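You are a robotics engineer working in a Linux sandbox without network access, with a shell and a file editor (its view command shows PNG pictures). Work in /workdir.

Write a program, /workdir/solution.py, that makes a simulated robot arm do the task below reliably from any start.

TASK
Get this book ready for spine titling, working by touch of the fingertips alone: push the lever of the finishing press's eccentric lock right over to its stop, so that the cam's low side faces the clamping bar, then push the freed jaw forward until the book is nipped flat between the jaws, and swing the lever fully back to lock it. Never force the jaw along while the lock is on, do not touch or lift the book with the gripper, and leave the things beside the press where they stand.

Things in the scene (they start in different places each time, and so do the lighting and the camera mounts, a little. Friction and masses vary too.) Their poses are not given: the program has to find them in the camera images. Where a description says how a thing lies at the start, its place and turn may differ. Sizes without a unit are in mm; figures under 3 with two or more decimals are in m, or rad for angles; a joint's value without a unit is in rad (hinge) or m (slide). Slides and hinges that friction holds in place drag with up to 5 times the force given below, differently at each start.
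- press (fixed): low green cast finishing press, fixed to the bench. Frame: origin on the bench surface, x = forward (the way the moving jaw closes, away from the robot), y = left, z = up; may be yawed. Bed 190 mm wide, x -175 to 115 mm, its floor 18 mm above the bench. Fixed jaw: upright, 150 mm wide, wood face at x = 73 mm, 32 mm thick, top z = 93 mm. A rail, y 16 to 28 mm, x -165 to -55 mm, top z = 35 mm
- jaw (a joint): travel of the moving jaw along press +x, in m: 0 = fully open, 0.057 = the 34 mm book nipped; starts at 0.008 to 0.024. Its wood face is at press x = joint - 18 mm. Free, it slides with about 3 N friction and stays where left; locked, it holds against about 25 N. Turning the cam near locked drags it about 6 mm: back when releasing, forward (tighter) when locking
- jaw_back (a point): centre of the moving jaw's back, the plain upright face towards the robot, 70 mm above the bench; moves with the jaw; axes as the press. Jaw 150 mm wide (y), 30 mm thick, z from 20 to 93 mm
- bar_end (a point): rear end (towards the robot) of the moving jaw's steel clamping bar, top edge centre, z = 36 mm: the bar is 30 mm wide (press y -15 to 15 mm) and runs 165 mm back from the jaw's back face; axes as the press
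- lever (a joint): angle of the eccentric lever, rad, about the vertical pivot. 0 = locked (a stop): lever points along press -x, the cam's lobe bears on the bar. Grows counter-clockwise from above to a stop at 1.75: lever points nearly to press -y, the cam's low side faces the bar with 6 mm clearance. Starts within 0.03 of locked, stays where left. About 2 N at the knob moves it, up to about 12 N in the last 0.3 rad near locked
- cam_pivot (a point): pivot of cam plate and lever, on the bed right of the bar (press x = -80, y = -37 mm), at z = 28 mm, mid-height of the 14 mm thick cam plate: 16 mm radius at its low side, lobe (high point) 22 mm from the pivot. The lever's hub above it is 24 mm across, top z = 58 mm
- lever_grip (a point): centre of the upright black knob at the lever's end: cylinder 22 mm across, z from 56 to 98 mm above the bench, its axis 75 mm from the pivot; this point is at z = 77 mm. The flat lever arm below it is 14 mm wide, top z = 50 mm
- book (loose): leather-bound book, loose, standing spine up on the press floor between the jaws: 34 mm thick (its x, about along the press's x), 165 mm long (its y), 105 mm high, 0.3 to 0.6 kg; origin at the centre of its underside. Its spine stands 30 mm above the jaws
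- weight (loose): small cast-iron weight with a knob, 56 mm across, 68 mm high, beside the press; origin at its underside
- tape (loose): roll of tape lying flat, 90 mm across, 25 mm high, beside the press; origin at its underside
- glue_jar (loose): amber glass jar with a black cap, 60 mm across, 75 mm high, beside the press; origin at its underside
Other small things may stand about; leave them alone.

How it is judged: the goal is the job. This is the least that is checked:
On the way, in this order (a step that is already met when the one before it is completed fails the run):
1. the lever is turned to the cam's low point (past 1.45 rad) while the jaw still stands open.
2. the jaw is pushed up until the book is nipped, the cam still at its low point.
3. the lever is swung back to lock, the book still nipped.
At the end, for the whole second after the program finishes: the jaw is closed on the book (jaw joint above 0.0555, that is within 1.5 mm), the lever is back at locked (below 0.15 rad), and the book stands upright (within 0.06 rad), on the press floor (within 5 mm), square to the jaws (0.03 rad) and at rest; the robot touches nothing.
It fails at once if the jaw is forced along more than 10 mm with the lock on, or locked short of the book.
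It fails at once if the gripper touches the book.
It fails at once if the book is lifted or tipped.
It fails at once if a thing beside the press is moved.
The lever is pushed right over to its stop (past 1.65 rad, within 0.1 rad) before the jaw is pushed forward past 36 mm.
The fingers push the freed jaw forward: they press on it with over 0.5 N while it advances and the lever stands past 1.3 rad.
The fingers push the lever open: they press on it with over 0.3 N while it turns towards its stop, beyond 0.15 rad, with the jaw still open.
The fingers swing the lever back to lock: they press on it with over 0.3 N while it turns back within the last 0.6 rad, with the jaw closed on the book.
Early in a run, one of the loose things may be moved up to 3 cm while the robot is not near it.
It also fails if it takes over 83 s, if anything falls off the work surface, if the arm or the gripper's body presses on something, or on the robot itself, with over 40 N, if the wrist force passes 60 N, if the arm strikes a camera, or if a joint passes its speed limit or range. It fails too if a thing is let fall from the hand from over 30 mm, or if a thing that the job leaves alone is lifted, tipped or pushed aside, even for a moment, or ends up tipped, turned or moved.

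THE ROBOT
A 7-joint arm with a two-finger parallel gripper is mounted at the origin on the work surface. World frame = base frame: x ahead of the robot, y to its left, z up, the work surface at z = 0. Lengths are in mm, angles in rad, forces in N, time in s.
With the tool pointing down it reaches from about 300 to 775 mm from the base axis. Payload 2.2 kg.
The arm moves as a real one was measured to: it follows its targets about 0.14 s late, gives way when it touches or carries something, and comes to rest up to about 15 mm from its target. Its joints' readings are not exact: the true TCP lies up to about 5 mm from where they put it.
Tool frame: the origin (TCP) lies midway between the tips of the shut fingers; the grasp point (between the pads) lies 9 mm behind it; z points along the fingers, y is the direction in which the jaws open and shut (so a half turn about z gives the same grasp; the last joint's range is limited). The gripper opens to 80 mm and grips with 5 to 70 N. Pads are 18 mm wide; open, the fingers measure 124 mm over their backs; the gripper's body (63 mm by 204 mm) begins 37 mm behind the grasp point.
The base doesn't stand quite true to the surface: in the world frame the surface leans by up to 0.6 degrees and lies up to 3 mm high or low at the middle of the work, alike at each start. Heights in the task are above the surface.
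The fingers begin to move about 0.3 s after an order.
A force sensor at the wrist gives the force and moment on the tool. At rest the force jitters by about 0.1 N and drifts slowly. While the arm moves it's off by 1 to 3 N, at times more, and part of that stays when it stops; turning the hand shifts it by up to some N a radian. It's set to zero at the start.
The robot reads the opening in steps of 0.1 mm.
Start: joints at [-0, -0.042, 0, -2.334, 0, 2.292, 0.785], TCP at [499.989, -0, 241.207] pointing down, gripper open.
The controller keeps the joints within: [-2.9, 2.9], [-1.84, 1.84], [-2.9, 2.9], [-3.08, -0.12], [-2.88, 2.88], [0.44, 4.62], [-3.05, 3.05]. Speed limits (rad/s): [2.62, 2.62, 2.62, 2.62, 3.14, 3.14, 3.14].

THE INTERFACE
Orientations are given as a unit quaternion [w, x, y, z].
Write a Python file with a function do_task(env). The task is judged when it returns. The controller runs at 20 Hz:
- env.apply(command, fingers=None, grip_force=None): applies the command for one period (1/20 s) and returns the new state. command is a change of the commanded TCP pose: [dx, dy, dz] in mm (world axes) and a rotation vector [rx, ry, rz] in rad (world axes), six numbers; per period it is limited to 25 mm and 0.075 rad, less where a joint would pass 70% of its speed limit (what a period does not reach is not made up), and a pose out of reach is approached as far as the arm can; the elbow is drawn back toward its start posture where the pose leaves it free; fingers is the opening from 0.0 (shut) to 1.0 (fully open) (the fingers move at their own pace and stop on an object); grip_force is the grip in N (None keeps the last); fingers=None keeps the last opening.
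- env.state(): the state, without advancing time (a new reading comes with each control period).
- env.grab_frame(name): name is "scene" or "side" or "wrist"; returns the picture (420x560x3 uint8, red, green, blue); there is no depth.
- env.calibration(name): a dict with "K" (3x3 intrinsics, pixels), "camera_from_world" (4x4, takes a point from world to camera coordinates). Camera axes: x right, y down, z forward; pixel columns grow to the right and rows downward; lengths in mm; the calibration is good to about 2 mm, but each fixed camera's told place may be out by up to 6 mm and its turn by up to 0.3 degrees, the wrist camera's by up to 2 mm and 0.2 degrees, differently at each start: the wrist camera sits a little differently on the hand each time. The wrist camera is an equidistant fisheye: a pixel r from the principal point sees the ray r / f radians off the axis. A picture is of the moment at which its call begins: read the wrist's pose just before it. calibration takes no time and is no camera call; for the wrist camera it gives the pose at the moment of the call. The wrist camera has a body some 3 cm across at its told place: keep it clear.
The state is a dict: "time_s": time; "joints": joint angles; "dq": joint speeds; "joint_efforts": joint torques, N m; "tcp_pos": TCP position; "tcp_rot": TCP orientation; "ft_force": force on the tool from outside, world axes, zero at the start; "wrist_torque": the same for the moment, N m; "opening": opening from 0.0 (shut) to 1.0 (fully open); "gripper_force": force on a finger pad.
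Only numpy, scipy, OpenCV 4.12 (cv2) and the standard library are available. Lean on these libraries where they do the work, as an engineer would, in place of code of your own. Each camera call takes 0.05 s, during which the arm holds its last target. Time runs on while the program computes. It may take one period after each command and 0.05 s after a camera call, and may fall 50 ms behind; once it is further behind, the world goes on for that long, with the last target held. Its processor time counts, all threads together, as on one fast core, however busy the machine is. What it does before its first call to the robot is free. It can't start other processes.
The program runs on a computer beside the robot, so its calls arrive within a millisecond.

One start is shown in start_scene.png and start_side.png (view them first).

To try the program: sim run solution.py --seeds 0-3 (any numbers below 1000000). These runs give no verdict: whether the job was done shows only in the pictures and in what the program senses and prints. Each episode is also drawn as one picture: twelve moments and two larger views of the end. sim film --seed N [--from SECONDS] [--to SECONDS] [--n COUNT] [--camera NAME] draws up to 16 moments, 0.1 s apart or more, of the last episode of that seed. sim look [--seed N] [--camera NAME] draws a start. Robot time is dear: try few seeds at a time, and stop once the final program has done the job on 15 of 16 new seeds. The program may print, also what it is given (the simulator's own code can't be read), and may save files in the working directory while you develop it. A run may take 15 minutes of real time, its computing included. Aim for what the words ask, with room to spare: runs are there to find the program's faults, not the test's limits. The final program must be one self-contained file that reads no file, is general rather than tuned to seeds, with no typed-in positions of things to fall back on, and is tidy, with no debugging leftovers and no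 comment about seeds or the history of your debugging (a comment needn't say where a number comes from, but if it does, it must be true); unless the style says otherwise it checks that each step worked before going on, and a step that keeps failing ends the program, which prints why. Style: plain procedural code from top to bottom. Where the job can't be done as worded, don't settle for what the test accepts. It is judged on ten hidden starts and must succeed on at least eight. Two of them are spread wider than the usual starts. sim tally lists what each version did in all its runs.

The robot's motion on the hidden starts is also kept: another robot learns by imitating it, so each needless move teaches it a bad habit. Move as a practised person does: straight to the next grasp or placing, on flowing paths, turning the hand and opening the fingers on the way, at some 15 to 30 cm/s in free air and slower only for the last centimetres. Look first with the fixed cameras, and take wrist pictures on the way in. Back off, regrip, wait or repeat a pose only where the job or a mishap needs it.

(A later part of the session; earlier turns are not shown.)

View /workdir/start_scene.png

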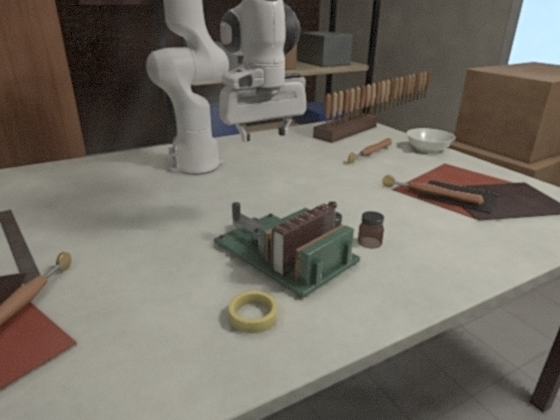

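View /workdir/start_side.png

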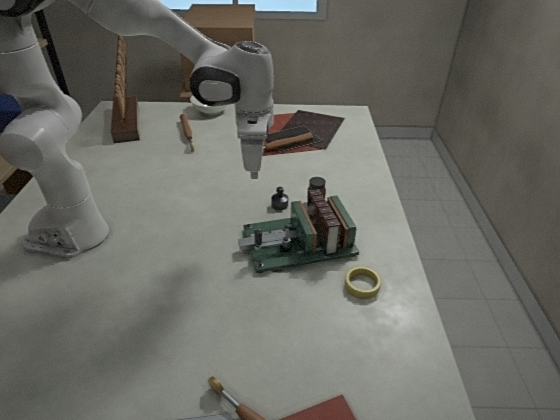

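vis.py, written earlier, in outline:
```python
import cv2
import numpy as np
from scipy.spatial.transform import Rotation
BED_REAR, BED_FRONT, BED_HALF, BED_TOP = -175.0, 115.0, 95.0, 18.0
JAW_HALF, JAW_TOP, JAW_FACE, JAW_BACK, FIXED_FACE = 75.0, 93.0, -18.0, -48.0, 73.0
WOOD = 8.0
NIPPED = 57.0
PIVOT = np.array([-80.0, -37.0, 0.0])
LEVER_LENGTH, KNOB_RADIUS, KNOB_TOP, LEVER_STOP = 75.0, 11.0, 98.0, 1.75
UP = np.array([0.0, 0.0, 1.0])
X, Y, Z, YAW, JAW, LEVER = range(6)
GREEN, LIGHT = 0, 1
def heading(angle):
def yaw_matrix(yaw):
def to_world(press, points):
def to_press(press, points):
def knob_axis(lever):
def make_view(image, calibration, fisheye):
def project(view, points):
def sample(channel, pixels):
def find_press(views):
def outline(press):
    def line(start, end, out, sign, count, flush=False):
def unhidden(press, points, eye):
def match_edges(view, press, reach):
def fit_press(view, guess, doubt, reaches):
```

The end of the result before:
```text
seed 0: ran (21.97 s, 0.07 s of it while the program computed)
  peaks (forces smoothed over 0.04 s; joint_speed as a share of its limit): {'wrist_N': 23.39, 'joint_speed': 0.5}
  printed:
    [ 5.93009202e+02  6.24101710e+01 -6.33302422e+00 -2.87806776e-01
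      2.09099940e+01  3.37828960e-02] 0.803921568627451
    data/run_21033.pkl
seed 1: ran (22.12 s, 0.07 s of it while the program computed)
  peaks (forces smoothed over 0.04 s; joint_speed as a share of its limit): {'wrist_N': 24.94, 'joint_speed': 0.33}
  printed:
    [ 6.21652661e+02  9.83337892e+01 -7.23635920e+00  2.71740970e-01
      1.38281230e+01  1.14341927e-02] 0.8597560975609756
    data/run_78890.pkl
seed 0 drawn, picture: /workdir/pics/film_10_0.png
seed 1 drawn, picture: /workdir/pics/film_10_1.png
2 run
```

View /workdir/pics/film_10_0.png

```bash
cd /workdir; python3 -c "import matplotlib; print(matplotlib.__version__)"; cat > dump.py <<'E'
import pickle,sys
from vis import *
L=pickle.load(open(sys.argv[1],'rb'))
for i,(c,s,T) in enumerate(L['steps']):
    if i%int(sys.argv[2]): continue
    P=T['P']; M=yaw_matrix(P[3]); p=to_press(P,s['tcp_pos']); q=s['tcp_rot']
    r=Rotation.from_quat([*q[1:],q[0]]); rd=Rotation.from_euler('ZYX',[T['yaw']+P[3],-T['tilt'],np.pi])
    f=lambda v,n=1:' '.join('%6.*f'%(n,x) for x in v)
    d=p-PIVOT
    print('%5.2f %-8s'%(s['time_s'],T['tag']),'p',f(p),'ref-p',f(T['ref']-p),'cmd-p',f((T['cmd']-s['tcp_pos'])@M),'F',f(s['ft_force']@M),'r',f((rd*r.inv()).as_rotvec()@M,3),'a %.3f %.1f'%(np.arctan2(-d[1],-d[0]),np.hypot(*d[:2])),'o%.2f'%s['opening'])
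E
python3 dump.py data/run_21033.pkl 2
```

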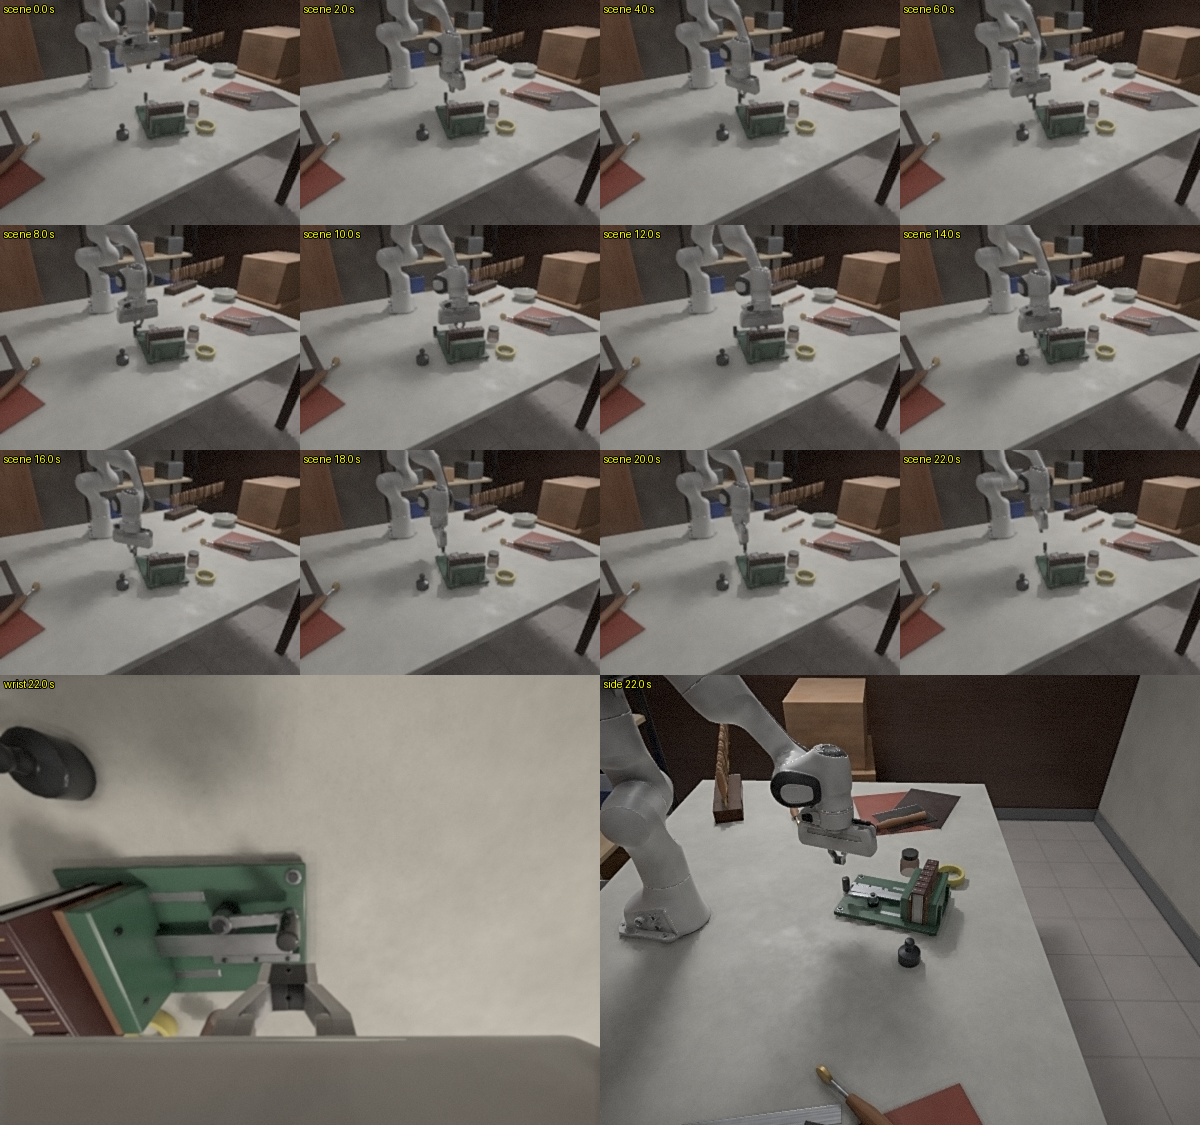

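```text
 0.27 glide    p  -71.5  -86.2  247.0 ref-p   -0.3    0.3   -0.4 cmd-p   -0.3    0.3   -0.4 F   -0.0   -0.1   -0.0 r  0.000 -0.001 -0.003 a 1.742 50.0 o1.00
 0.37 glide    p  -71.5  -86.3  246.9 ref-p   -2.6    2.7   -3.1 cmd-p   -2.6    2.7   -3.1 F   -0.1    0.2    0.3 r  0.000 -0.001 -0.030 a 1.741 50.0 o1.00
 0.47 glide    p  -72.6  -86.4  245.8 ref-p   -5.9    7.2   -7.2 cmd-p   -6.0    7.3   -7.3 F    0.4   -0.3    0.4 r  0.001 -0.004 -0.064 a 1.719 49.9 o1.00
 0.57 glide    p  -75.7  -84.9  242.4 ref-p   -8.8   11.7  -11.2 cmd-p   -9.1   12.2  -11.6 F    0.4    0.3   -0.8 r  0.002 -0.008 -0.095 a 1.661 48.1 o0.97
 0.67 glide    p  -80.6  -79.9  236.3 ref-p  -11.1   13.9  -14.2 cmd-p  -11.7   15.1  -15.0 F    0.6    0.1    1.2 r  0.003 -0.009 -0.122 a 1.557 42.9 o0.87
 0.77 glide    p  -87.5  -71.8  227.4 ref-p  -12.1   13.7  -15.8 cmd-p  -13.2   15.8  -17.3 F   -0.7   -1.5    2.1 r  0.003 -0.009 -0.146 a 1.359 35.6 o0.74
 0.87 glide    p  -95.9  -62.2  216.5 ref-p  -11.9   12.3  -16.4 cmd-p  -13.5   15.0  -18.5 F    1.3   -1.0   -0.6 r  0.004 -0.010 -0.166 a 1.008 29.8 o0.62
 1.02 glide    p -109.3  -48.2  198.6 ref-p   -6.7    6.4  -10.9 cmd-p   -8.7    9.5  -13.6 F    2.7    0.9   -0.6 r  0.004 -0.011 -0.144 a 0.366 31.4 o0.43
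 1.12 glide    p -116.1  -41.8  188.7 ref-p   -7.6    7.5  -13.6 cmd-p   -9.5   10.5  -16.2 F    1.4    0.1    0.2 r  0.004 -0.011 -0.180 a 0.131 36.4 o0.31
 1.22 glide    p -122.5  -35.8  178.5 ref-p   -8.4    8.4  -16.2 cmd-p  -10.3   11.5  -18.9 F    4.0    0.0   -0.7 r  0.003 -0.010 -0.197 a -0.027 42.5 o0.18
 1.32 glide    p -129.5  -29.4  166.9 ref-p   -7.6    7.9  -17.1 cmd-p   -9.7   11.2  -20.4 F    1.7   -1.6   -0.4 r  0.001 -0.010 -0.203 a -0.152 50.1 o0.06
 1.47 glide    p -139.8  -20.1  148.4 ref-p   -2.6    3.5  -10.8 cmd-p   -4.8    7.0  -14.6 F    3.8   -1.3   -0.8 r -0.001 -0.011 -0.156 a -0.276 62.2 o0.01
 1.57 glide    p -144.4  -15.7  138.2 ref-p   -2.2    2.9  -12.1 cmd-p   -4.2    6.2  -15.8 F    3.4   -2.0    0.1 r -0.002 -0.013 -0.182 a -0.320 67.8 o0.01
 1.67 glide    p -148.1  -11.7  128.6 ref-p   -1.8    1.7  -13.1 cmd-p   -3.5    4.9  -16.9 F    5.6   -3.0    0.3 r -0.004 -0.012 -0.186 a -0.355 72.6 o0.01
 1.82 glide    p -153.2   -6.8  114.0 ref-p    1.0   -1.4   -8.1 cmd-p   -0.5    1.6  -12.2 F    4.0   -2.6   -1.0 r -0.005 -0.013 -0.136 a -0.392 79.2 o0.01
 1.92 glide    p -154.8   -5.3  106.0 ref-p    1.2   -1.9   -8.4 cmd-p    0.1    0.8  -12.4 F    5.7   -3.2    0.5 r -0.005 -0.014 -0.149 a -0.400 81.2 o0.01
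 2.02 glide    p -155.4   -5.1   98.7 ref-p    0.9   -1.7   -8.1 cmd-p    0.1    0.7  -12.2 F    5.1   -4.1    0.1 r -0.004 -0.013 -0.141 a -0.401 81.9 o0.01
 2.17 glide    p -156.0   -5.6   88.5 ref-p    1.2   -1.2   -3.5 cmd-p    0.5    0.9   -7.7 F    4.4   -4.5   -0.7 r -0.001 -0.013 -0.094 a -0.392 82.3 o0.01
 2.27 glide    p -156.4   -6.1   83.5 ref-p    1.4   -0.7   -2.3 cmd-p    1.0    1.2   -6.2 F    4.6   -4.3    0.5 r  0.001 -0.013 -0.089 a -0.384 82.4 o0.01
 2.37 glide    p -156.4   -6.8   79.8 ref-p    1.4   -0.1   -0.6 cmd-p    1.1    1.8   -4.4 F    4.5   -5.0   -0.5 r  0.002 -0.012 -0.067 a -0.376 82.2 o0.01
 2.47 hold     p -156.4   -7.4   77.4 ref-p    1.4    0.4    1.6 cmd-p    1.3    2.4   -2.0 F    4.8   -4.9   -0.1 r  0.003 -0.011 -0.040 a -0.369 82.0 o0.01
 2.57 hold     p -156.4   -7.8   76.4 ref-p    1.4    0.8    2.6 cmd-p    1.5    2.8   -0.8 F    4.9   -5.3   -0.0 r  0.004 -0.011 -0.026 a -0.365 81.8 o0.01
 2.67 hold     p -156.3   -8.0   76.4 ref-p    1.3    1.0    2.6 cmd-p    1.6    3.1   -0.4 F    4.9   -5.1   -0.0 r  0.004 -0.011 -0.021 a -0.364 81.7 o0.01
 2.77 hold     p -156.3   -8.1   76.4 ref-p    1.3    1.1    2.6 cmd-p    1.6    3.3   -0.1 F    5.0   -4.9   -0.2 r  0.004 -0.011 -0.019 a -0.363 81.6 o0.01
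 2.92 sweep    p -156.2   -8.1   76.4 ref-p    1.2   -1.9    2.6 cmd-p    1.8    0.4    0.2 F    4.9   -4.9   -0.1 r  0.004 -0.011 -0.018 a -0.362 81.5 o0.01
 3.02 sweep    p -155.7   -9.0   76.4 ref-p    0.7   -7.0    2.6 cmd-p    1.4   -4.7    0.5 F    4.6   -5.7    0.5 r  0.005 -0.011 -0.016 a -0.354 80.7 o0.01
 3.12 sweep    p -154.6  -11.3   76.3 ref-p   -1.6  -10.7    2.7 cmd-p   -0.9   -8.4    0.9 F    5.4   -4.9   -0.2 r  0.006 -0.010  0.052 a -0.331 78.9 o0.01
 3.22 sweep    p -154.4  -14.3   75.6 ref-p   -2.7  -13.9    3.4 cmd-p   -2.2  -11.6    2.0 F    4.8   -5.5    0.5 r  0.007 -0.011  0.094 a -0.296 77.8 o0.01
 3.32 sweep    p -154.4  -19.6   74.1 ref-p   -3.2  -14.7    4.9 cmd-p   -3.1  -12.6    3.9 F    3.6   -0.7    2.5 r  0.008 -0.012  0.112 a -0.229 76.4 o0.01
 3.42 sweep    p -155.0  -20.6   74.0 ref-p   -2.5  -20.0    5.0 cmd-p   -3.0  -18.0    4.6 F    1.6    1.6    3.9 r  0.004 -0.010  0.116 a -0.215 76.8 o0.01
 3.52 sweep    p -155.7  -20.9   74.0 ref-p   -1.3  -25.8    5.0 cmd-p   -2.7  -24.2    5.2 F    3.2    5.6    0.9 r  0.000 -0.009  0.116 a -0.209 77.4 o0.01
 3.62 sweep    p -156.5  -23.0   74.0 ref-p    0.5  -29.9    5.0 cmd-p   -1.9  -28.8    5.8 F    1.7    5.3    0.7 r -0.002 -0.010  0.115 a -0.181 77.8 o0.01
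 3.72 sweep    p -157.5  -28.2   74.1 ref-p    3.0  -30.7    4.9 cmd-p   -0.8  -30.3    6.3 F    1.2    5.0    1.4 r -0.003 -0.013  0.115 a -0.113 78.0 o0.01
 3.82 sweep    p -157.9  -35.8   74.1 ref-p    5.5  -28.9    4.9 cmd-p    0.5  -29.4    6.9 F    2.9    4.4    0.7 r -0.003 -0.016  0.117 a -0.015 77.9 o0.01
 3.92 sweep    p -157.1  -46.2   74.2 ref-p    7.1  -24.3    4.8 cmd-p    1.1  -25.6    7.4 F    3.2    2.9   -1.2 r -0.002 -0.018  0.120 a 0.119 77.7 o0.01
 4.02 sweep    p -154.9  -56.5   74.2 ref-p    7.7  -19.5    4.8 cmd-p    1.0  -21.5    7.9 F    2.6    3.7    0.2 r -0.002 -0.019  0.123 a 0.254 77.3 o0.01
 4.12 sweep    p -152.2  -64.4   74.3 ref-p    8.4  -16.8    4.7 cmd-p    1.1  -19.4    8.4 F    4.0    2.5   -0.7 r -0.003 -0.019  0.124 a 0.363 77.2 o0.01
 4.22 sweep    p -149.7  -70.5   74.3 ref-p    9.7  -15.7    4.7 cmd-p    2.0  -18.9    9.0 F    4.2    3.2   -0.5 r -0.004 -0.019  0.125 a 0.447 77.3 o0.01
 4.32 sweep    p -147.6  -75.6   74.5 ref-p   11.7  -15.2    4.5 cmd-p    3.6  -19.0    9.4 F    2.9    4.3   -0.9 r -0.005 -0.019  0.124 a 0.518 77.9 o0.01
 4.42 sweep    p -145.6  -80.6   74.7 ref-p   14.2  -14.5    4.3 cmd-p    5.8  -18.8    9.7 F    0.7    4.4   -0.6 r -0.006 -0.018  0.124 a 0.587 78.8 o0.01
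 4.52 sweep    p -143.6  -86.0   74.9 ref-p   16.9  -13.1    4.1 cmd-p    8.3  -18.0   10.0 F    1.4    4.5   -1.3 r -0.006 -0.018  0.123 a 0.656 80.3 o0.01
 4.62 sweep    p -141.3  -91.4   75.2 ref-p   19.8  -11.2    3.8 cmd-p   11.0  -16.6   10.2 F    0.9    4.1   -1.1 r -0.007 -0.017  0.123 a 0.725 82.0 o0.01
 4.72 sweep    p -138.5  -96.2   75.9 ref-p   22.3   -9.5    3.1 cmd-p   13.4  -15.3   10.0 F   -0.1    3.9   -2.4 r -0.007 -0.015  0.123 a 0.791 83.2 o0.01
 4.82 sweep    p -135.5 -100.5   76.7 ref-p   24.9   -7.8    2.3 cmd-p   16.0  -14.0    9.4 F   -0.6    4.0   -3.3 r -0.008 -0.012  0.123 a 0.853 84.4 o0.01
 4.92 sweep    p -132.4 -104.6   77.9 ref-p   27.6   -5.9    1.1 cmd-p   18.7  -12.5    8.5 F   -1.1    3.9   -3.1 r -0.008 -0.013  0.123 a 0.912 85.6 o0.01
 5.02 sweep    p -129.0 -108.6   79.3 ref-p   30.2   -3.7   -0.3 cmd-p   21.2  -10.7    7.2 F   -1.4    2.9   -4.1 r -0.006 -0.014  0.123 a 0.970 86.7 o0.01
 5.12 sweep    p -125.2 -112.1   80.5 ref-p   28.7   -0.8   -1.5 cmd-p   19.7   -8.0    5.9 F   -3.6    2.9   -4.0 r -0.006 -0.015  0.082 a 1.028 87.6 o0.01
 5.22 sweep    p -121.8 -114.5   81.0 ref-p   27.6    1.2   -2.0 cmd-p   18.6   -6.1    5.2 F   -2.0    2.2   -3.1 r -0.005 -0.015  0.065 a 1.076 88.1 o0.01
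 5.32 sweep    p -119.3 -115.8   81.0 ref-p   27.4    2.2   -2.0 cmd-p   18.4   -5.3    5.0 F   -3.4    1.8   -2.8 r -0.005 -0.015  0.059 a 1.108 88.1 o0.01
 5.42 sweep    p -117.4 -116.9   81.0 ref-p   27.7    2.9   -2.0 cmd-p   18.8   -4.6    4.7 F   -4.2    2.0   -3.1 r -0.004 -0.016  0.057 a 1.133 88.2 o0.01
 5.52 sweep    p -115.6 -117.7   81.0 ref-p   28.3    3.5   -2.0 cmd-p   19.3   -4.1    4.5 F   -4.8    0.3   -1.0 r -0.004 -0.016  0.056 a 1.155 88.2 o0.01
 5.62 sweep    p -113.7 -118.6   81.0 ref-p   28.6    4.5   -2.0 cmd-p   19.7   -3.2    4.2 F   -5.0    1.1   -1.6 r -0.004 -0.016  0.040 a 1.179 88.3 o0.01
 5.72 sweep    p -111.8 -119.3   81.0 ref-p   28.9    5.6   -2.0 cmd-p   20.0   -2.2    4.0 F   -4.6   -0.9   -0.8 r -0.004 -0.017  0.024 a 1.203 88.2 o0.01
 5.82 sweep    p -110.0 -119.9   81.1 ref-p   29.4    6.5   -2.1 cmd-p   20.4   -1.1    3.7 F   -5.1   -1.4   -0.8 r -0.004 -0.018  0.018 a 1.223 88.1 o0.01
 5.92 sweep    p -108.3 -120.4   81.1 ref-p   29.9    7.4   -2.1 cmd-p   20.9   -0.1    3.4 F   -5.1   -1.8   -0.5 r -0.004 -0.019  0.017 a 1.243 88.0 o0.01
 6.02 sweep    p -106.4 -120.9   81.1 ref-p   30.2    8.4   -2.1 cmd-p   21.2    1.1    3.2 F   -5.6   -1.9   -0.4 r -0.003 -0.019  0.016 a 1.266 88.0 o0.01
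 6.12 sweep    p -104.2 -121.5   81.1 ref-p   30.2    9.3   -2.1 cmd-p   21.1    2.5    2.9 F   -5.7   -2.2   -0.5 r -0.003 -0.019  0.017 a 1.292 87.9 o0.01
 6.22 sweep    p -101.8 -122.0   81.1 ref-p   30.0   10.3   -2.1 cmd-p   20.9    3.9    2.6 F   -5.3   -3.5    0.0 r -0.003 -0.019  0.017 a 1.320 87.7 o0.01
 6.32 sweep    p  -99.3 -122.5   81.1 ref-p   29.8   11.1   -2.1 cmd-p   20.5    5.3    2.4 F   -5.7   -3.7    0.3 r -0.003 -0.019  0.018 a 1.348 87.6 o0.01
 6.42 sweep    p  -96.8 -122.8   81.1 ref-p   29.5   11.9   -2.1 cmd-p   20.1    6.8    2.1 F   -7.9   -3.1    0.9 r -0.003 -0.018  0.019 a 1.377 87.5 o0.01
 6.52 sweep    p  -94.0 -122.7   81.1 ref-p   28.8   12.2   -2.1 cmd-p   19.3    7.8    1.9 F   -5.9   -4.5    0.8 r -0.003 -0.018  0.019 a 1.409 86.9 o0.01
 6.62 sweep    p  -90.9 -122.4   81.2 ref-p   28.0   12.2   -2.2 cmd-p   18.3    8.7    1.5 F   -5.3   -5.3   -0.1 r -0.003 -0.017  0.020 a 1.444 86.1 o0.01
 6.72 sweep    p  -88.1 -122.2   81.3 ref-p   27.3   12.4   -2.3 cmd-p   17.5    9.7    1.2 F   -3.8   -4.6   -0.6 r -0.004 -0.016  0.020 a 1.477 85.5 o0.01
 6.82 holdpush p  -85.9 -122.3   81.0 ref-p   26.3   12.8   -2.0 cmd-p   16.3   11.0    1.2 F   -4.6   -4.4    1.4 r -0.003 -0.016  0.021 a 1.501 85.5 o0.01
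 6.92 holdpush p  -83.8 -121.5   81.3 ref-p   24.2   12.0   -2.3 cmd-p   14.0   11.1    0.7 F   -2.4   -2.8    0.1 r -0.003 -0.014  0.020 a 1.526 84.6 o0.01
 7.02 glide    p  -82.7 -120.6   81.1 ref-p   22.0   10.8   -2.1 cmd-p   13.2   11.1    0.6 F   -4.7   -5.2    2.2 r -0.002 -0.014  0.018 a 1.539 83.6 o0.01
 7.12 glide    p  -82.5 -120.4   81.1 ref-p   15.0    9.5   -2.1 cmd-p    8.9   11.0    0.4 F   -4.5   -5.2    1.5 r -0.001 -0.014  0.018 a 1.541 83.4 o0.01
 7.22 glide    p  -82.7 -119.9   81.0 ref-p    4.8    7.1   -2.0 cmd-p    1.2    9.9    0.2 F   -3.2   -4.0    0.6 r -0.001 -0.014  0.016 a 1.538 83.0 o0.01
 7.32 glide    p  -83.5 -117.3   80.9 ref-p   -4.8    2.6   -1.9 cmd-p   -6.8    6.3    0.1 F    1.0    0.1    0.2 r -0.001 -0.014  0.010 a 1.527 80.4 o0.01
 7.42 glide    p  -85.8 -113.3   80.0 ref-p   -9.3   -2.7   -1.0 cmd-p  -11.0    1.4    0.8 F    0.2    0.4    0.6 r -0.001 -0.014  0.001 a 1.495 76.5 o0.01
 7.57 glide    p  -92.1 -110.7   76.3 ref-p   -4.1   -4.8    2.7 cmd-p   -6.2   -1.0    4.4 F    0.3    0.6   -0.5 r -0.001 -0.017 -0.008 a 1.408 74.7 o0.01
 7.67 glide    p  -94.4 -110.5   74.7 ref-p   -2.0   -0.1    4.2 cmd-p   -4.4    3.1    6.3 F    0.0   -0.1   -0.5 r  0.000 -0.022 -0.013 a 1.377 74.9 o0.01
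 7.77 glide    p  -94.9 -108.9   74.5 ref-p   -2.0    7.2    4.3 cmd-p   -4.6    9.8    6.9 F    0.2   -0.4   -0.0 r  0.000 -0.027 -0.021 a 1.367 73.4 o0.01
 7.87 glide    p  -94.8 -103.2   75.0 ref-p   -2.6   13.4    3.6 cmd-p   -5.4   16.0    6.7 F    0.9   -0.6    0.6 r  0.000 -0.032 -0.026 a 1.350 67.9 o0.01
 8.02 glide    p  -96.0  -86.6   76.4 ref-p   -1.7   10.7    1.9 cmd-p   -4.7   13.5    5.4 F    0.2   -0.8   -0.4 r -0.003 -0.031 -0.024 a 1.258 52.1 o0.01
 8.12 glide    p  -97.3  -74.6   77.4 ref-p   -0.1   13.5    0.5 cmd-p   -3.3   16.0    4.2 F   -0.0    0.0    0.4 r -0.004 -0.038 -0.028 a 1.140 41.4 o0.01
 8.22 glide    p  -98.1  -61.9   78.9 ref-p    1.9   15.3   -1.4 cmd-p   -1.3   17.6    2.4 F   -0.2    0.1    0.4 r -0.005 -0.041 -0.030 a 0.941 30.8 o0.01
 8.32 glide    p  -99.2  -48.5   80.6 ref-p    5.4   15.2   -3.6 cmd-p    2.3   17.7    0.1 F    0.7   -0.7    0.3 r -0.004 -0.041 -0.031 a 0.540 22.3 o0.01
 8.47 glide    p -101.2  -30.2   82.6 ref-p   11.3    8.3   -6.0 cmd-p    8.7   11.0   -2.8 F   -0.3   -0.0    0.2 r -0.004 -0.034 -0.026 a -0.311 22.3 o0.01
 8.57 glide    p -100.7  -21.8   83.1 ref-p   16.3    8.9   -6.9 cmd-p   14.6   11.3   -4.4 F    1.0    0.0   -0.7 r -0.005 -0.038 -0.030 a -0.631 25.7 o0.01
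 8.67 glide    p  -96.5  -15.2   83.3 ref-p   18.6    8.5   -7.6 cmd-p   18.4   11.1   -5.9 F    0.9   -0.7   -0.5 r -0.005 -0.039 -0.030 a -0.924 27.3 o0.01
 8.77 glide    p  -89.6   -9.5   82.9 ref-p   19.0    6.8   -7.4 cmd-p   20.2    9.6   -6.6 F    2.0    0.6    0.0 r -0.005 -0.037 -0.027 a -1.235 29.1 o0.01
 8.92 glide    p  -77.6   -3.4   80.7 ref-p   14.1    2.6   -5.5 cmd-p   16.6    5.8   -5.5 F    0.7    0.2    0.9 r -0.006 -0.030 -0.019 a -1.642 33.7 o0.01
 9.02 glide    p  -70.7   -1.4   78.7 ref-p   12.9    1.3   -3.7 cmd-p   16.3    4.5   -4.2 F    0.9   -0.0    0.7 r -0.005 -0.030 -0.018 a -1.826 36.8 o0.01
 9.12 glide    p  -64.0   -0.7   77.2 ref-p    9.5    0.7   -2.2 cmd-p   13.8    4.0   -3.2 F    0.9   -0.5    0.6 r -0.005 -0.027 -0.014 a -1.985 39.7 o0.01
 9.22 hold     p  -58.7   -0.6   76.0 ref-p    4.6    0.6   -1.0 cmd-p    9.5    4.0   -2.2 F    1.3   -0.7   -0.2 r -0.005 -0.022 -0.010 a -2.101 42.2 o0.01
 9.32 hold     p  -55.5   -0.5   75.1 ref-p    1.4    0.5   -0.1 cmd-p    6.7    4.0   -1.4 F    1.5   -0.1    0.0 r -0.004 -0.019 -0.008 a -2.163 43.9 o0.01
 9.47 jaw      p  -53.5   -0.2   74.6 ref-p    4.4    0.2    0.4 cmd-p    9.8    3.7   -0.9 F    1.1   -0.3    0.2 r -0.004 -0.018 -0.007 a -2.194 45.4 o0.01
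 9.57 jaw      p  -51.2    0.5   75.3 ref-p    7.1   -0.5   -0.3 cmd-p   12.4    3.0   -1.5 F    1.3   -0.2    0.2 r -0.005 -0.015 -0.007 a -2.226 47.3 o0.01
 9.67 jaw      p  -47.2    1.4   76.1 ref-p    8.1   -1.4   -1.1 cmd-p   13.5    2.0   -2.4 F    1.4   -0.4    0.8 r -0.006 -0.010 -0.006 a -2.277 50.5 o0.01
 9.77 jaw      p  -42.5    2.4   76.6 ref-p    8.4   -2.4   -1.6 cmd-p   13.8    0.9   -3.0 F    1.0    0.3    0.3 r -0.007 -0.004 -0.005 a -2.332 54.3 o0.01
 9.87 jaw      p  -37.7    3.1   76.4 ref-p    8.6   -3.1   -1.4 cmd-p   13.9   -0.2   -3.1 F    0.9   -0.0    0.3 r -0.008  0.000 -0.003 a -2.383 58.3 o0.01
 9.97 jaw      p  -34.2    3.2   75.8 ref-p   10.1   -3.2   -0.8 cmd-p   15.5   -0.6   -2.6 F   -8.1   -1.4    7.5 r -0.005 -0.001 -0.001 a -2.422 60.9 o0.01
10.07 jaw      p  -34.1    3.1   75.9 ref-p   15.0   -3.1   -0.9 cmd-p   20.4   -0.9   -2.8 F   -9.3    0.2    6.5 r -0.001 -0.007  0.000 a -2.424 60.9 o0.01
10.17 jaw      p  -34.1    3.0   76.1 ref-p   20.0   -3.0   -1.1 cmd-p   25.3   -1.2   -3.1 F  -10.2    0.5    4.7 r  0.003 -0.012  0.000 a -2.424 60.9 o0.01
< truncated lines 96-101 >
....4    0.7    6.1 r  0.010 -0.017 -0.002 a -2.554 71.9 o0.01
10.87 jaw      p  -18.1    2.8   76.3 ref-p   22.5   -2.8   -1.3 cmd-p   27.9   -3.5   -4.3 F  -11.4    0.8    5.8 r  0.010 -0.016 -0.003 a -2.570 73.6 o0.01
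10.97 jaw      p  -16.1    2.8   76.3 ref-p   22.5   -2.8   -1.3 cmd-p   27.9   -3.8   -4.5 F  -11.0    1.5    5.7 r  0.010 -0.016 -0.003 a -2.584 75.3 o0.01
11.07 jaw      p  -14.2    2.8   76.3 ref-p   22.6   -2.8   -1.3 cmd-p   27.9   -4.2   -4.7 F  -10.8    1.6    5.6 r  0.010 -0.016 -0.003 a -2.598 76.9 o0.01
11.17 jaw      p  -12.2    2.8   76.3 ref-p   22.6   -2.8   -1.3 cmd-p   27.9   -4.5   -4.9 F  -11.8    1.6    5.7 r  0.010 -0.016 -0.003 a -2.611 78.6 o0.01
11.27 jaw      p  -10.5    2.8   76.4 ref-p   22.9   -2.8   -1.4 cmd-p   28.2   -4.8   -5.0 F  -12.1    1.4    6.5 r  0.010 -0.017 -0.003 a -2.622 80.1 o0.01
11.37 jaw      p   -9.1    2.8   76.4 ref-p   23.5   -2.8   -1.4 cmd-p   28.8   -5.1   -5.2 F  -12.4    1.4    6.4 r  0.010 -0.017 -0.003 a -2.631 81.3 o0.01
11.47 jaw      p   -7.5    2.7   76.4 ref-p   23.9   -2.7   -1.4 cmd-p   29.3   -5.4   -5.4 F  -13.0    1.7    6.4 r  0.010 -0.018 -0.003 a -2.640 82.7 o0.01
11.57 jaw      p   -6.1    2.7   76.4 ref-p   24.5   -2.7   -1.4 cmd-p   29.9   -5.8   -5.6 F  -13.3    1.8    7.1 r  0.010 -0.019 -0.004 a -2.648 83.9 o0.01
11.67 jaw      p   -4.7    2.7   76.5 ref-p   25.1   -2.7   -1.5 cmd-p   30.5   -6.1   -5.8 F  -13.0    1.6    7.2 r  0.010 -0.020 -0.004 a -2.656 85.1 o0.01
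11.77 jaw      p   -3.0    2.7   76.5 ref-p   25.4   -2.7   -1.5 cmd-p   30.8   -6.4   -6.0 F  -13.0    1.6    7.2 r  0.010 -0.020 -0.004 a -2.665 86.6 o0.01
11.87 jaw      p   -1.1    2.7   76.5 ref-p   25.5   -2.7   -1.5 cmd-p   30.9   -6.7   -6.2 F  -13.4    1.8    7.2 r  0.009 -0.020 -0.004 a -2.675 88.3 o0.01
11.97 jaw      p    0.9    2.7   76.5 ref-p   25.5   -2.7   -1.5 cmd-p   30.8   -7.0   -6.4 F  -12.8    2.2    6.9 r  0.009 -0.020 -0.004 a -2.686 90.1 o0.01
12.07 jaw      p    3.0    2.7   76.5 ref-p   25.4   -2.7   -1.5 cmd-p   30.7   -7.3   -6.6 F  -12.8    2.3    7.2 r  0.009 -0.020 -0.004 a -2.696 92.0 o0.01
12.17 jaw      p    5.1    2.6   76.5 ref-p   25.3   -2.6   -1.5 cmd-p   30.6   -7.6   -6.8 F  -13.0    2.4    7.0 r  0.009 -0.019 -0.004 a -2.706 93.9 o0.01
12.27 jaw      p    5.4    2.6   76.6 ref-p   27.0   -2.6   -1.6 cmd-p   32.4   -7.9   -7.0 F  -15.8    2.7    7.9 r  0.010 -0.024 -0.004 a -2.707 94.2 o0.01
12.37 jaw      p    5.4    2.6   76.6 ref-p   29.0   -2.6   -1.6 cmd-p   34.3   -8.2   -7.2 F  -16.8    2.3    8.9 r  0.010 -0.027 -0.004 a -2.707 94.2 o0.01
12.47 holdpush p    5.4    2.6   76.6 ref-p   30.0   -2.6   -1.6 cmd-p   35.3   -8.5   -7.4 F  -18.3    2.3   10.0 r  0.011 -0.030 -0.004 a -2.707 94.2 o0.01
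12.57 holdpush p    5.4    2.6   76.6 ref-p   30.0   -2.6   -1.6 cmd-p   35.3   -8.8   -7.6 F  -18.0    2.5    9.5 r  0.011 -0.032 -0.004 a -2.707 94.2 o0.01
12.67 glide    p    5.4    2.6   76.6 ref-p   29.2   -2.6   -1.6 cmd-p   36.4   -9.2   -7.8 F  -18.3    2.2   10.0 r  0.011 -0.032 -0.004 a -2.707 94.2 o0.01
12.77 glide    p    5.4    2.6   76.7 ref-p   23.8   -2.8   -1.6 cmd-p   34.5   -9.6   -7.9 F  -18.0    2.3   10.1 r  0.011 -0.029 -0.001 a -2.707 94.2 o0.01
12.87 glide    p    5.3    2.6   76.6 ref-p   14.6   -3.6   -1.3 cmd-p   28.8  -10.7   -7.9 F  -17.3    2.3   11.1 r  0.011 -0.022  0.003 a -2.707 94.1 o0.01
12.97 glide    p    5.2    2.5   76.5 ref-p    3.9   -6.0   -0.9 cmd-p   20.7  -13.5   -7.6 F  -17.2    1.9   15.1 r  0.010 -0.012  0.008 a -2.707 93.9 o0.01
13.12 glide    p    5.0    2.3   76.4 ref-p   -6.4  -10.6   -0.5 cmd-p   11.8  -18.6   -7.4 F  -13.9    4.1   12.6 r  0.007 -0.001  0.008 a -2.708 93.7 o0.00
13.22 glide    p    4.6    0.9   75.6 ref-p  -14.9  -16.9    0.8 cmd-p    3.4  -25.7   -6.2 F   -2.3    4.4    2.2 r  0.005  0.011  0.011 a -2.721 92.7 o0.01
13.37 glide    p    4.2  -16.5   70.5 ref-p  -21.2  -10.1    6.4 cmd-p   -3.8  -19.9   -0.5 F   -1.0    2.6    0.1 r  0.013  0.015  0.013 a -2.903 86.7 o0.01
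13.47 glide    p    3.7  -30.6   66.6 ref-p  -25.3   -9.0   10.8 cmd-p   -9.8  -18.7    4.8 F    0.0    0.6    1.1 r  0.016  0.022  0.021 a -3.065 83.9 o0.01
13.62 glide    p    1.9  -51.6   61.9 ref-p  -26.5   -2.2   16.0 cmd-p  -13.6  -11.3   11.3 F    0.3    0.1   -1.4 r  0.016  0.023  0.021 a 2.965 83.2 o0.01
13.72 glide    p   -0.4  -62.4   61.2 ref-p  -26.2   -5.6   17.0 cmd-p  -16.2  -13.4   14.3 F    0.3    0.7   -0.5 r  0.014  0.031  0.025 a 2.833 83.5 o0.01
13.82 glide    p   -4.5  -72.9   62.4 ref-p  -23.8   -7.9   16.2 cmd-p  -16.7  -14.8   15.5 F    0.3   -0.8   -0.5 r  0.013  0.032  0.026 a 2.697 83.6 o0.01
13.92 glide    p   -9.0  -84.2   65.1 ref-p  -21.2   -6.9   13.7 cmd-p  -16.6  -13.3   14.8 F    0.2   -1.0   -0.3 r  0.013  0.031  0.025 a 2.555 85.2 o0.01
14.07 glide    p  -15.2  -99.5   70.1 ref-p  -16.9    1.1    8.8 cmd-p  -14.6   -4.9   11.4 F    0.7    0.6    1.0 r  0.014  0.023  0.018 a 2.374 90.0 o0.01
14.17 glide    p  -19.0 -105.5   72.6 ref-p  -15.2    2.8    6.4 cmd-p  -14.7   -2.2   10.0 F    0.5    0.3    0.7 r  0.014  0.024  0.019 a 2.299 91.7 o0.01
14.27 glide    p  -23.2 -108.6   73.9 ref-p  -12.8    3.9    5.1 cmd-p  -13.7   -0.3    9.4 F    0.7   -0.9   -0.1 r  0.014  0.021  0.016 a 2.242 91.4 o0.01
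14.37 glide    p  -27.0 -109.6   74.6 ref-p  -10.0    4.2    4.4 cmd-p  -12.2    0.8    9.3 F    0.4   -0.1    0.0 r  0.015  0.016  0.012 a 2.201 89.9 o0.01
14.47 hold     p  -29.9 -109.4   75.0 ref-p   -7.2    3.9    4.0 cmd-p  -10.4    1.0    9.4 F    0.7    0.1    0.3 r  0.015  0.011  0.007 a 2.176 88.0 o0.01
14.57 hold     p  -31.8 -108.7   75.4 ref-p   -5.3    3.3    3.6 cmd-p   -9.3    0.8    9.5 F    0.6   -0.2    0.2 r  0.015  0.009  0.004 a 2.162 86.4 o0.01
14.72 sweep    p  -33.6 -108.4   75.8 ref-p   -9.4    1.8    3.2 cmd-p  -13.5   -0.2    9.5 F    1.0   -0.2   -0.0 r  0.015  0.008  0.003 a 2.147 85.1 o0.01
14.82 sweep    p  -36.8 -108.8   75.6 ref-p  -12.0    0.8    3.4 cmd-p  -16.2   -0.9   10.1 F    0.4    0.5    0.4 r  0.015  0.004 -0.023 a 2.112 83.8 o0.01
14.92 sweep    p  -42.1 -109.9   75.4 ref-p  -12.5   -0.5    3.6 cmd-p  -16.7   -1.8   10.7 F    0.8   -0.7   -0.8 r  0.012 -0.003 -0.088 a 2.051 82.1 o0.01
15.02 sweep    p  -46.4 -111.2   75.9 ref-p  -14.2   -1.0    3.1 cmd-p  -18.4   -2.1   10.6 F    5.5    0.3   -5.6 r  0.008 -0.005 -0.118 a 1.997 81.4 o0.01
15.12 sweep    p  -49.1 -112.5   75.8 ref-p  -17.5   -1.0    3.2 cmd-p  -21.7   -2.1   11.0 F    6.4    1.3   -3.0 r  0.005 -0.002 -0.129 a 1.960 81.5 o0.01
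15.22 sweep    p  -52.9 -114.0   75.8 ref-p  -19.9   -0.3    3.2 cmd-p  -24.1   -1.6   11.4 F    7.3    0.8   -3.7 r  0.005 -0.001 -0.133 a 1.910 81.6 o0.01
15.32 sweep    p  -58.0 -115.5   75.8 ref-p  -20.9    0.9    3.2 cmd-p  -25.2   -0.7   11.9 F    6.7   -0.3   -4.4 r  0.007 -0.001 -0.134 a 1.844 81.5 o0.01
15.42 sweep    p  -64.1 -116.7   75.8 ref-p  -21.0    2.3    3.2 cmd-p  -25.5    0.3   12.3 F    7.7   -1.0   -2.9 r  0.008 -0.002 -0.135 a 1.767 81.3 o0.01
15.52 sweep    p  -70.7 -117.5   75.7 ref-p  -20.6    3.7    3.3 cmd-p  -25.2    1.4   12.7 F    7.1   -0.8   -4.5 r  0.009 -0.003 -0.135 a 1.685 81.0 o0.01
15.62 sweep    p  -77.5 -117.7   75.7 ref-p  -20.0    5.1    3.3 cmd-p  -24.7    2.4   13.2 F    9.9   -0.6   -4.3 r  0.010 -0.004 -0.135 a 1.602 80.8 o0.01
15.72 sweep    p  -84.1 -117.5   75.8 ref-p  -19.3    6.5    3.2 cmd-p  -24.3    3.4   13.5 F    9.0   -1.2   -3.7 r  0.012 -0.005 -0.134 a 1.520 80.6 o0.01
15.82 sweep    p  -90.5 -116.9   76.2 ref-p  -18.8    8.0    2.8 cmd-p  -24.0    4.6   13.4 F    9.1   -1.7   -4.6 r  0.013 -0.006 -0.134 a 1.440 80.6 o0.01
15.92 sweep    p  -96.8 -115.9   76.8 ref-p  -18.1    9.6    2.2 cmd-p  -23.7    5.9   13.1 F    9.8   -1.8   -5.5 r  0.014 -0.007 -0.134 a 1.361 80.7 o0.01
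16.02 sweep    p -103.0 -114.4   77.3 ref-p  -17.3   11.1    1.7 cmd-p  -23.2    7.1   12.8 F    8.7   -3.8   -4.5 r  0.015 -0.007 -0.133 a 1.282 80.8 o0.01
16.12 sweep    p -109.1 -112.5   77.8 ref-p  -16.4   12.6    1.2 cmd-p  -22.6    8.3   12.5 F   10.2   -3.4   -3.9 r  0.015 -0.008 -0.132 a 1.202 80.9 o0.01
16.22 sweep    p -115.1 -110.0   78.2 ref-p  -15.4   13.9    0.8 cmd-p  -21.9    9.4   12.3 F    9.8   -4.8   -4.8 r  0.016 -0.009 -0.132 a 1.123 81.0 o0.01
16.32 sweep    p -120.8 -107.0   78.5 ref-p  -14.2   15.2    0.5 cmd-p  -21.1   10.4   12.1 F   10.0   -4.7   -4.4 r  0.017 -0.009 -0.131 a 1.043 81.0 o0.01
16.42 sweep    p -126.2 -103.6   78.7 ref-p  -13.0   16.3    0.3 cmd-p  -20.2   11.4   12.0 F    9.0   -7.0   -3.7 r  0.017 -0.010 -0.130 a 0.964 81.0 o0.01
16.52 sweep    p -131.4  -99.8   78.9 ref-p  -11.6   17.4    0.1 cmd-p  -19.2   12.3   11.7 F    8.5   -5.2   -3.0 r  0.017 -0.011 -0.130 a 0.885 81.1 o0.01
16.62 sweep    p -136.3  -95.7   79.3 ref-p  -10.1   18.6   -0.3 cmd-p  -18.1   13.3   11.3 F    8.9   -7.4   -4.2 r  0.017 -0.012 -0.129 a 0.807 81.4 o0.01
16.72 sweep    p -140.9  -91.3   79.6 ref-p   -8.5   19.5   -0.6 cmd-p  -16.9   14.2   11.0 F    8.3   -6.3   -3.4 r  0.017 -0.013 -0.128 a 0.728 81.6 o0.01
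16.82 sweep    p -145.0  -86.4   79.7 ref-p   -6.2   18.6   -0.7 cmd-p  -14.9   13.2   10.8 F    8.9   -7.5   -2.3 r  0.018 -0.013 -0.103 a 0.650 81.7 o0.01
16.92 sweep    p -148.2  -82.0   79.9 ref-p   -3.9   16.3   -0.9 cmd-p  -12.9   10.9   10.6 F    8.6   -8.2   -3.4 r  0.018 -0.013 -0.075 a 0.583 81.8 o0.01
17.02 sweep    p -150.1  -79.4   80.0 ref-p   -2.8   15.8   -1.0 cmd-p  -12.0   10.4   10.3 F    8.5   -8.6   -2.3 r  0.018 -0.013 -0.064 a 0.543 81.9 o0.01
17.12 sweep    p -151.2  -78.0   80.1 ref-p   -2.6   16.7   -1.1 cmd-p  -11.8   11.2   10.1 F    8.4   -8.3   -1.7 r  0.018 -0.013 -0.059 a 0.523 82.1 o0.01
17.22 sweep    p -151.8  -77.0   80.1 ref-p   -2.6   17.9   -1.1 cmd-p  -12.0   12.5   10.0 F    8.3   -9.5   -2.4 r  0.018 -0.013 -0.056 a 0.508 82.2 o0.01
17.32 sweep    p -152.5  -76.0   80.1 ref-p   -2.5   19.2   -1.1 cmd-p  -12.1   13.7    9.9 F    8.1  -10.2   -2.1 r  0.018 -0.014 -0.053 a 0.494 82.4 o0.01
17.42 sweep    p -153.1  -75.1   80.0 ref-p   -1.9   20.5   -1.0 cmd-p  -11.7   15.0    9.8 F    7.9  -11.2   -2.3 r  0.018 -0.014 -0.027 a 0.480 82.5 o0.01
17.52 sweep    p -153.5  -74.5   80.0 ref-p   -1.5   22.1   -1.0 cmd-p  -11.6   16.7    9.7 F    7.8  -11.6   -1.8 r  0.018 -0.014 -0.015 a 0.472 82.5 o0.01
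17.62 sweep    p -153.6  -74.1   80.0 ref-p   -1.4   24.0   -1.0 cmd-p  -11.6   18.5    9.5 F    7.6  -12.3   -1.2 r  0.018 -0.013 -0.009 a 0.467 82.5 o0.01
17.72 sweep    p -153.9  -73.4   80.0 ref-p   -1.1   25.5   -1.0 cmd-p  -11.5   20.1    9.4 F    6.7  -13.2   -0.8 r  0.018 -0.014 -0.006 a 0.457 82.4 o0.01
17.82 sweep    p -154.3  -72.4   80.0 ref-p   -0.7   26.8   -1.0 cmd-p  -11.2   21.4    9.3 F    7.5  -14.3   -0.5 r  0.018 -0.014 -0.004 a 0.445 82.3 o0.01
17.92 sweep    p -154.7  -71.5   80.0 ref-p   -0.3   28.1   -1.0 cmd-p  -10.9   22.7    9.2 F    7.9  -14.4   -0.7 r  0.018 -0.014 -0.002 a 0.433 82.3 o0.01
18.02 sweep    p -155.0  -70.7   80.0 ref-p    0.0   29.5   -1.0 cmd-p  -10.6   24.1    9.1 F    8.0  -15.3   -0.9 r  0.017 -0.014  0.000 a 0.422 82.2 o0.01
18.12 sweep    p -155.4  -69.8   79.9 ref-p    0.4   31.0   -0.9 cmd-p  -10.2   25.5    9.0 F    9.2  -15.7   -1.0 r  0.017 -0.014  0.002 a 0.411 82.2 o0.01
18.22 sweep    p -155.7  -69.0   79.9 ref-p    0.7   32.4   -0.9 cmd-p   -9.9   27.0    8.9 F    9.7  -16.7   -1.4 r  0.017 -0.014  0.004 a 0.400 82.2 o0.01
18.32 sweep    p -156.0  -68.2   79.9 ref-p    1.0   33.8   -0.9 cmd-p   -9.5   28.4    8.8 F   10.4  -16.8   -1.8 r  0.017 -0.014  0.006 a 0.389 82.1 o0.01
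18.42 sweep    p -156.2  -67.3   80.0 ref-p    1.2   35.2   -1.0 cmd-p   -9.1   29.8    8.7 F   10.4  -17.4   -2.5 r  0.016 -0.014  0.007 a 0.379 82.1 o0.01
18.52 sweep    p -156.5  -66.4   80.0 ref-p    1.5   36.6   -1.0 cmd-p   -8.7   31.1    8.5 F   10.3  -16.4   -3.6 r  0.016 -0.014  0.009 a 0.367 81.9 o0.01
18.62 sweep    p -157.0  -64.8   80.1 ref-p    2.0   37.2   -1.1 cmd-p   -8.0   31.7    8.3 F   10.5  -16.2   -4.2 r  0.015 -0.014  0.010 a 0.346 81.9 o0.01
18.72 sweep    p -157.4  -63.2   80.2 ref-p    2.4   37.9   -1.2 cmd-p   -7.3   32.4    8.1 F   11.4  -18.7   -6.6 r  0.015 -0.014  0.011 a 0.327 81.7 o0.01
18.82 sweep    p -157.8  -62.1   80.2 ref-p    2.8   38.9   -1.2 cmd-p   -6.6   33.5    7.9 F   10.8  -16.1   -5.2 r  0.014 -0.014  0.012 a 0.312 81.7 o0.01
18.92 holdpush p -158.1  -61.1   80.2 ref-p    3.1   38.0   -1.2 cmd-p   -6.0   32.5    7.8 F   11.6  -19.4   -5.6 r  0.014 -0.014  0.013 a 0.299 81.7 o0.01
19.02 holdpush p -158.0  -61.1   80.2 ref-p    3.0   37.9   -1.2 cmd-p   -5.7   32.5    7.7 F   11.3  -19.8   -5.7 r  0.014 -0.014  0.014 a 0.299 81.7 o0.01
19.12 glide    p -158.0  -61.1   80.2 ref-p    3.0   35.3   -1.2 cmd-p   -5.3   34.4    7.5 F   10.9  -19.9   -5.6 r  0.014 -0.014  0.014 a 0.299 81.7 o0.01
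19.22 glide    p -158.0  -61.1   80.2 ref-p    3.0   28.5   -1.2 cmd-p   -5.0   32.1    7.4 F   10.9  -19.8   -5.8 r  0.014 -0.013  0.015 a 0.299 81.6 o0.01
19.32 glide    p -158.0  -61.1   80.2 ref-p    3.0   19.6   -0.9 cmd-p   -4.6   27.3    7.5 F   10.8  -19.8   -5.8 r  0.014 -0.014  0.015 a 0.299 81.7 o0.01
19.42 glide    p -158.0  -61.2   80.2 ref-p    3.0   10.9    0.0 cmd-p   -4.3   21.7    8.3 F    9.6  -17.3   -5.4 r  0.014 -0.014  0.015 a 0.301 81.6 o0.01
19.52 glide    p -157.9  -61.4   80.2 ref-p    2.9    3.5    2.6 cmd-p   -4.0   16.5   10.7 F    9.6  -14.1   -4.5 r  0.014 -0.014  0.015 a 0.304 81.6 o0.01
19.67 glide    p -157.8  -61.5   80.2 ref-p    2.8   -1.7    7.6 cmd-p   -3.8   12.3   15.8 F    8.6  -12.1   -4.3 r  0.014 -0.014  0.016 a 0.306 81.6 o0.01
19.77 glide    p -157.6  -61.6   80.7 ref-p    2.6   -4.9   15.3 cmd-p   -3.7    9.4   24.0 F    6.7  -11.1   -5.5 r  0.013 -0.013  0.016 a 0.308 81.4 o0.01
19.87 glide    p -158.1  -61.6   83.2 ref-p    3.1   -6.6   24.2 cmd-p   -2.9    7.5   33.9 F    5.1  -11.0   -6.1 r  0.014 -0.016  0.016 a 0.306 81.9 o0.01
20.02 glide    p -158.1  -61.1   94.9 ref-p    3.1   -7.8   26.1 cmd-p   -2.4    5.6   37.3 F    5.1  -10.8   -6.7 r  0.012 -0.021  0.017 a 0.299 81.7 o0.01
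20.12 glide    p -157.2  -59.1  107.9 ref-p    2.2   -9.9   26.7 cmd-p   -3.0    2.5   39.4 F    5.9   -6.1   -1.0 r  0.007 -0.019  0.016 a 0.278 80.3 o0.01
20.22 glide    p -156.2  -55.3  125.6 ref-p    1.2  -13.7   19.4 cmd-p   -3.8   -2.6   33.6 F    3.9   -5.6    0.3 r -0.000 -0.014  0.011 a 0.235 78.3 o0.01
20.32 glide    p -156.1  -53.6  143.0 ref-p    1.1  -15.4    6.0 cmd-p   -3.8   -6.0   21.1 F    5.3   -4.6    0.1 r -0.007 -0.010  0.009 a 0.215 77.8 o0.01
20.42 hold     p -155.7  -53.7  155.9 ref-p    0.7  -15.3   -6.9 cmd-p   -4.0   -7.7    8.2 F    4.9   -4.8    0.9 r -0.012 -0.005  0.010 a 0.217 77.5 o0.01
20.52 hold     p -155.0  -55.1  161.8 ref-p    0.0  -13.9  -12.8 cmd-p   -4.6   -8.1    1.3 F    4.5   -5.5    1.0 r -0.014 -0.002  0.012 a 0.237 77.2 o0.01
Traceback (most recent call last):
  File "<string>", line 1, in <module>
    import matplotlib; print(matplotlib.__version__)
    ^^^^^^^^^^^^^^^^^
ModuleNotFoundError: No module named 'matplotlib'
```

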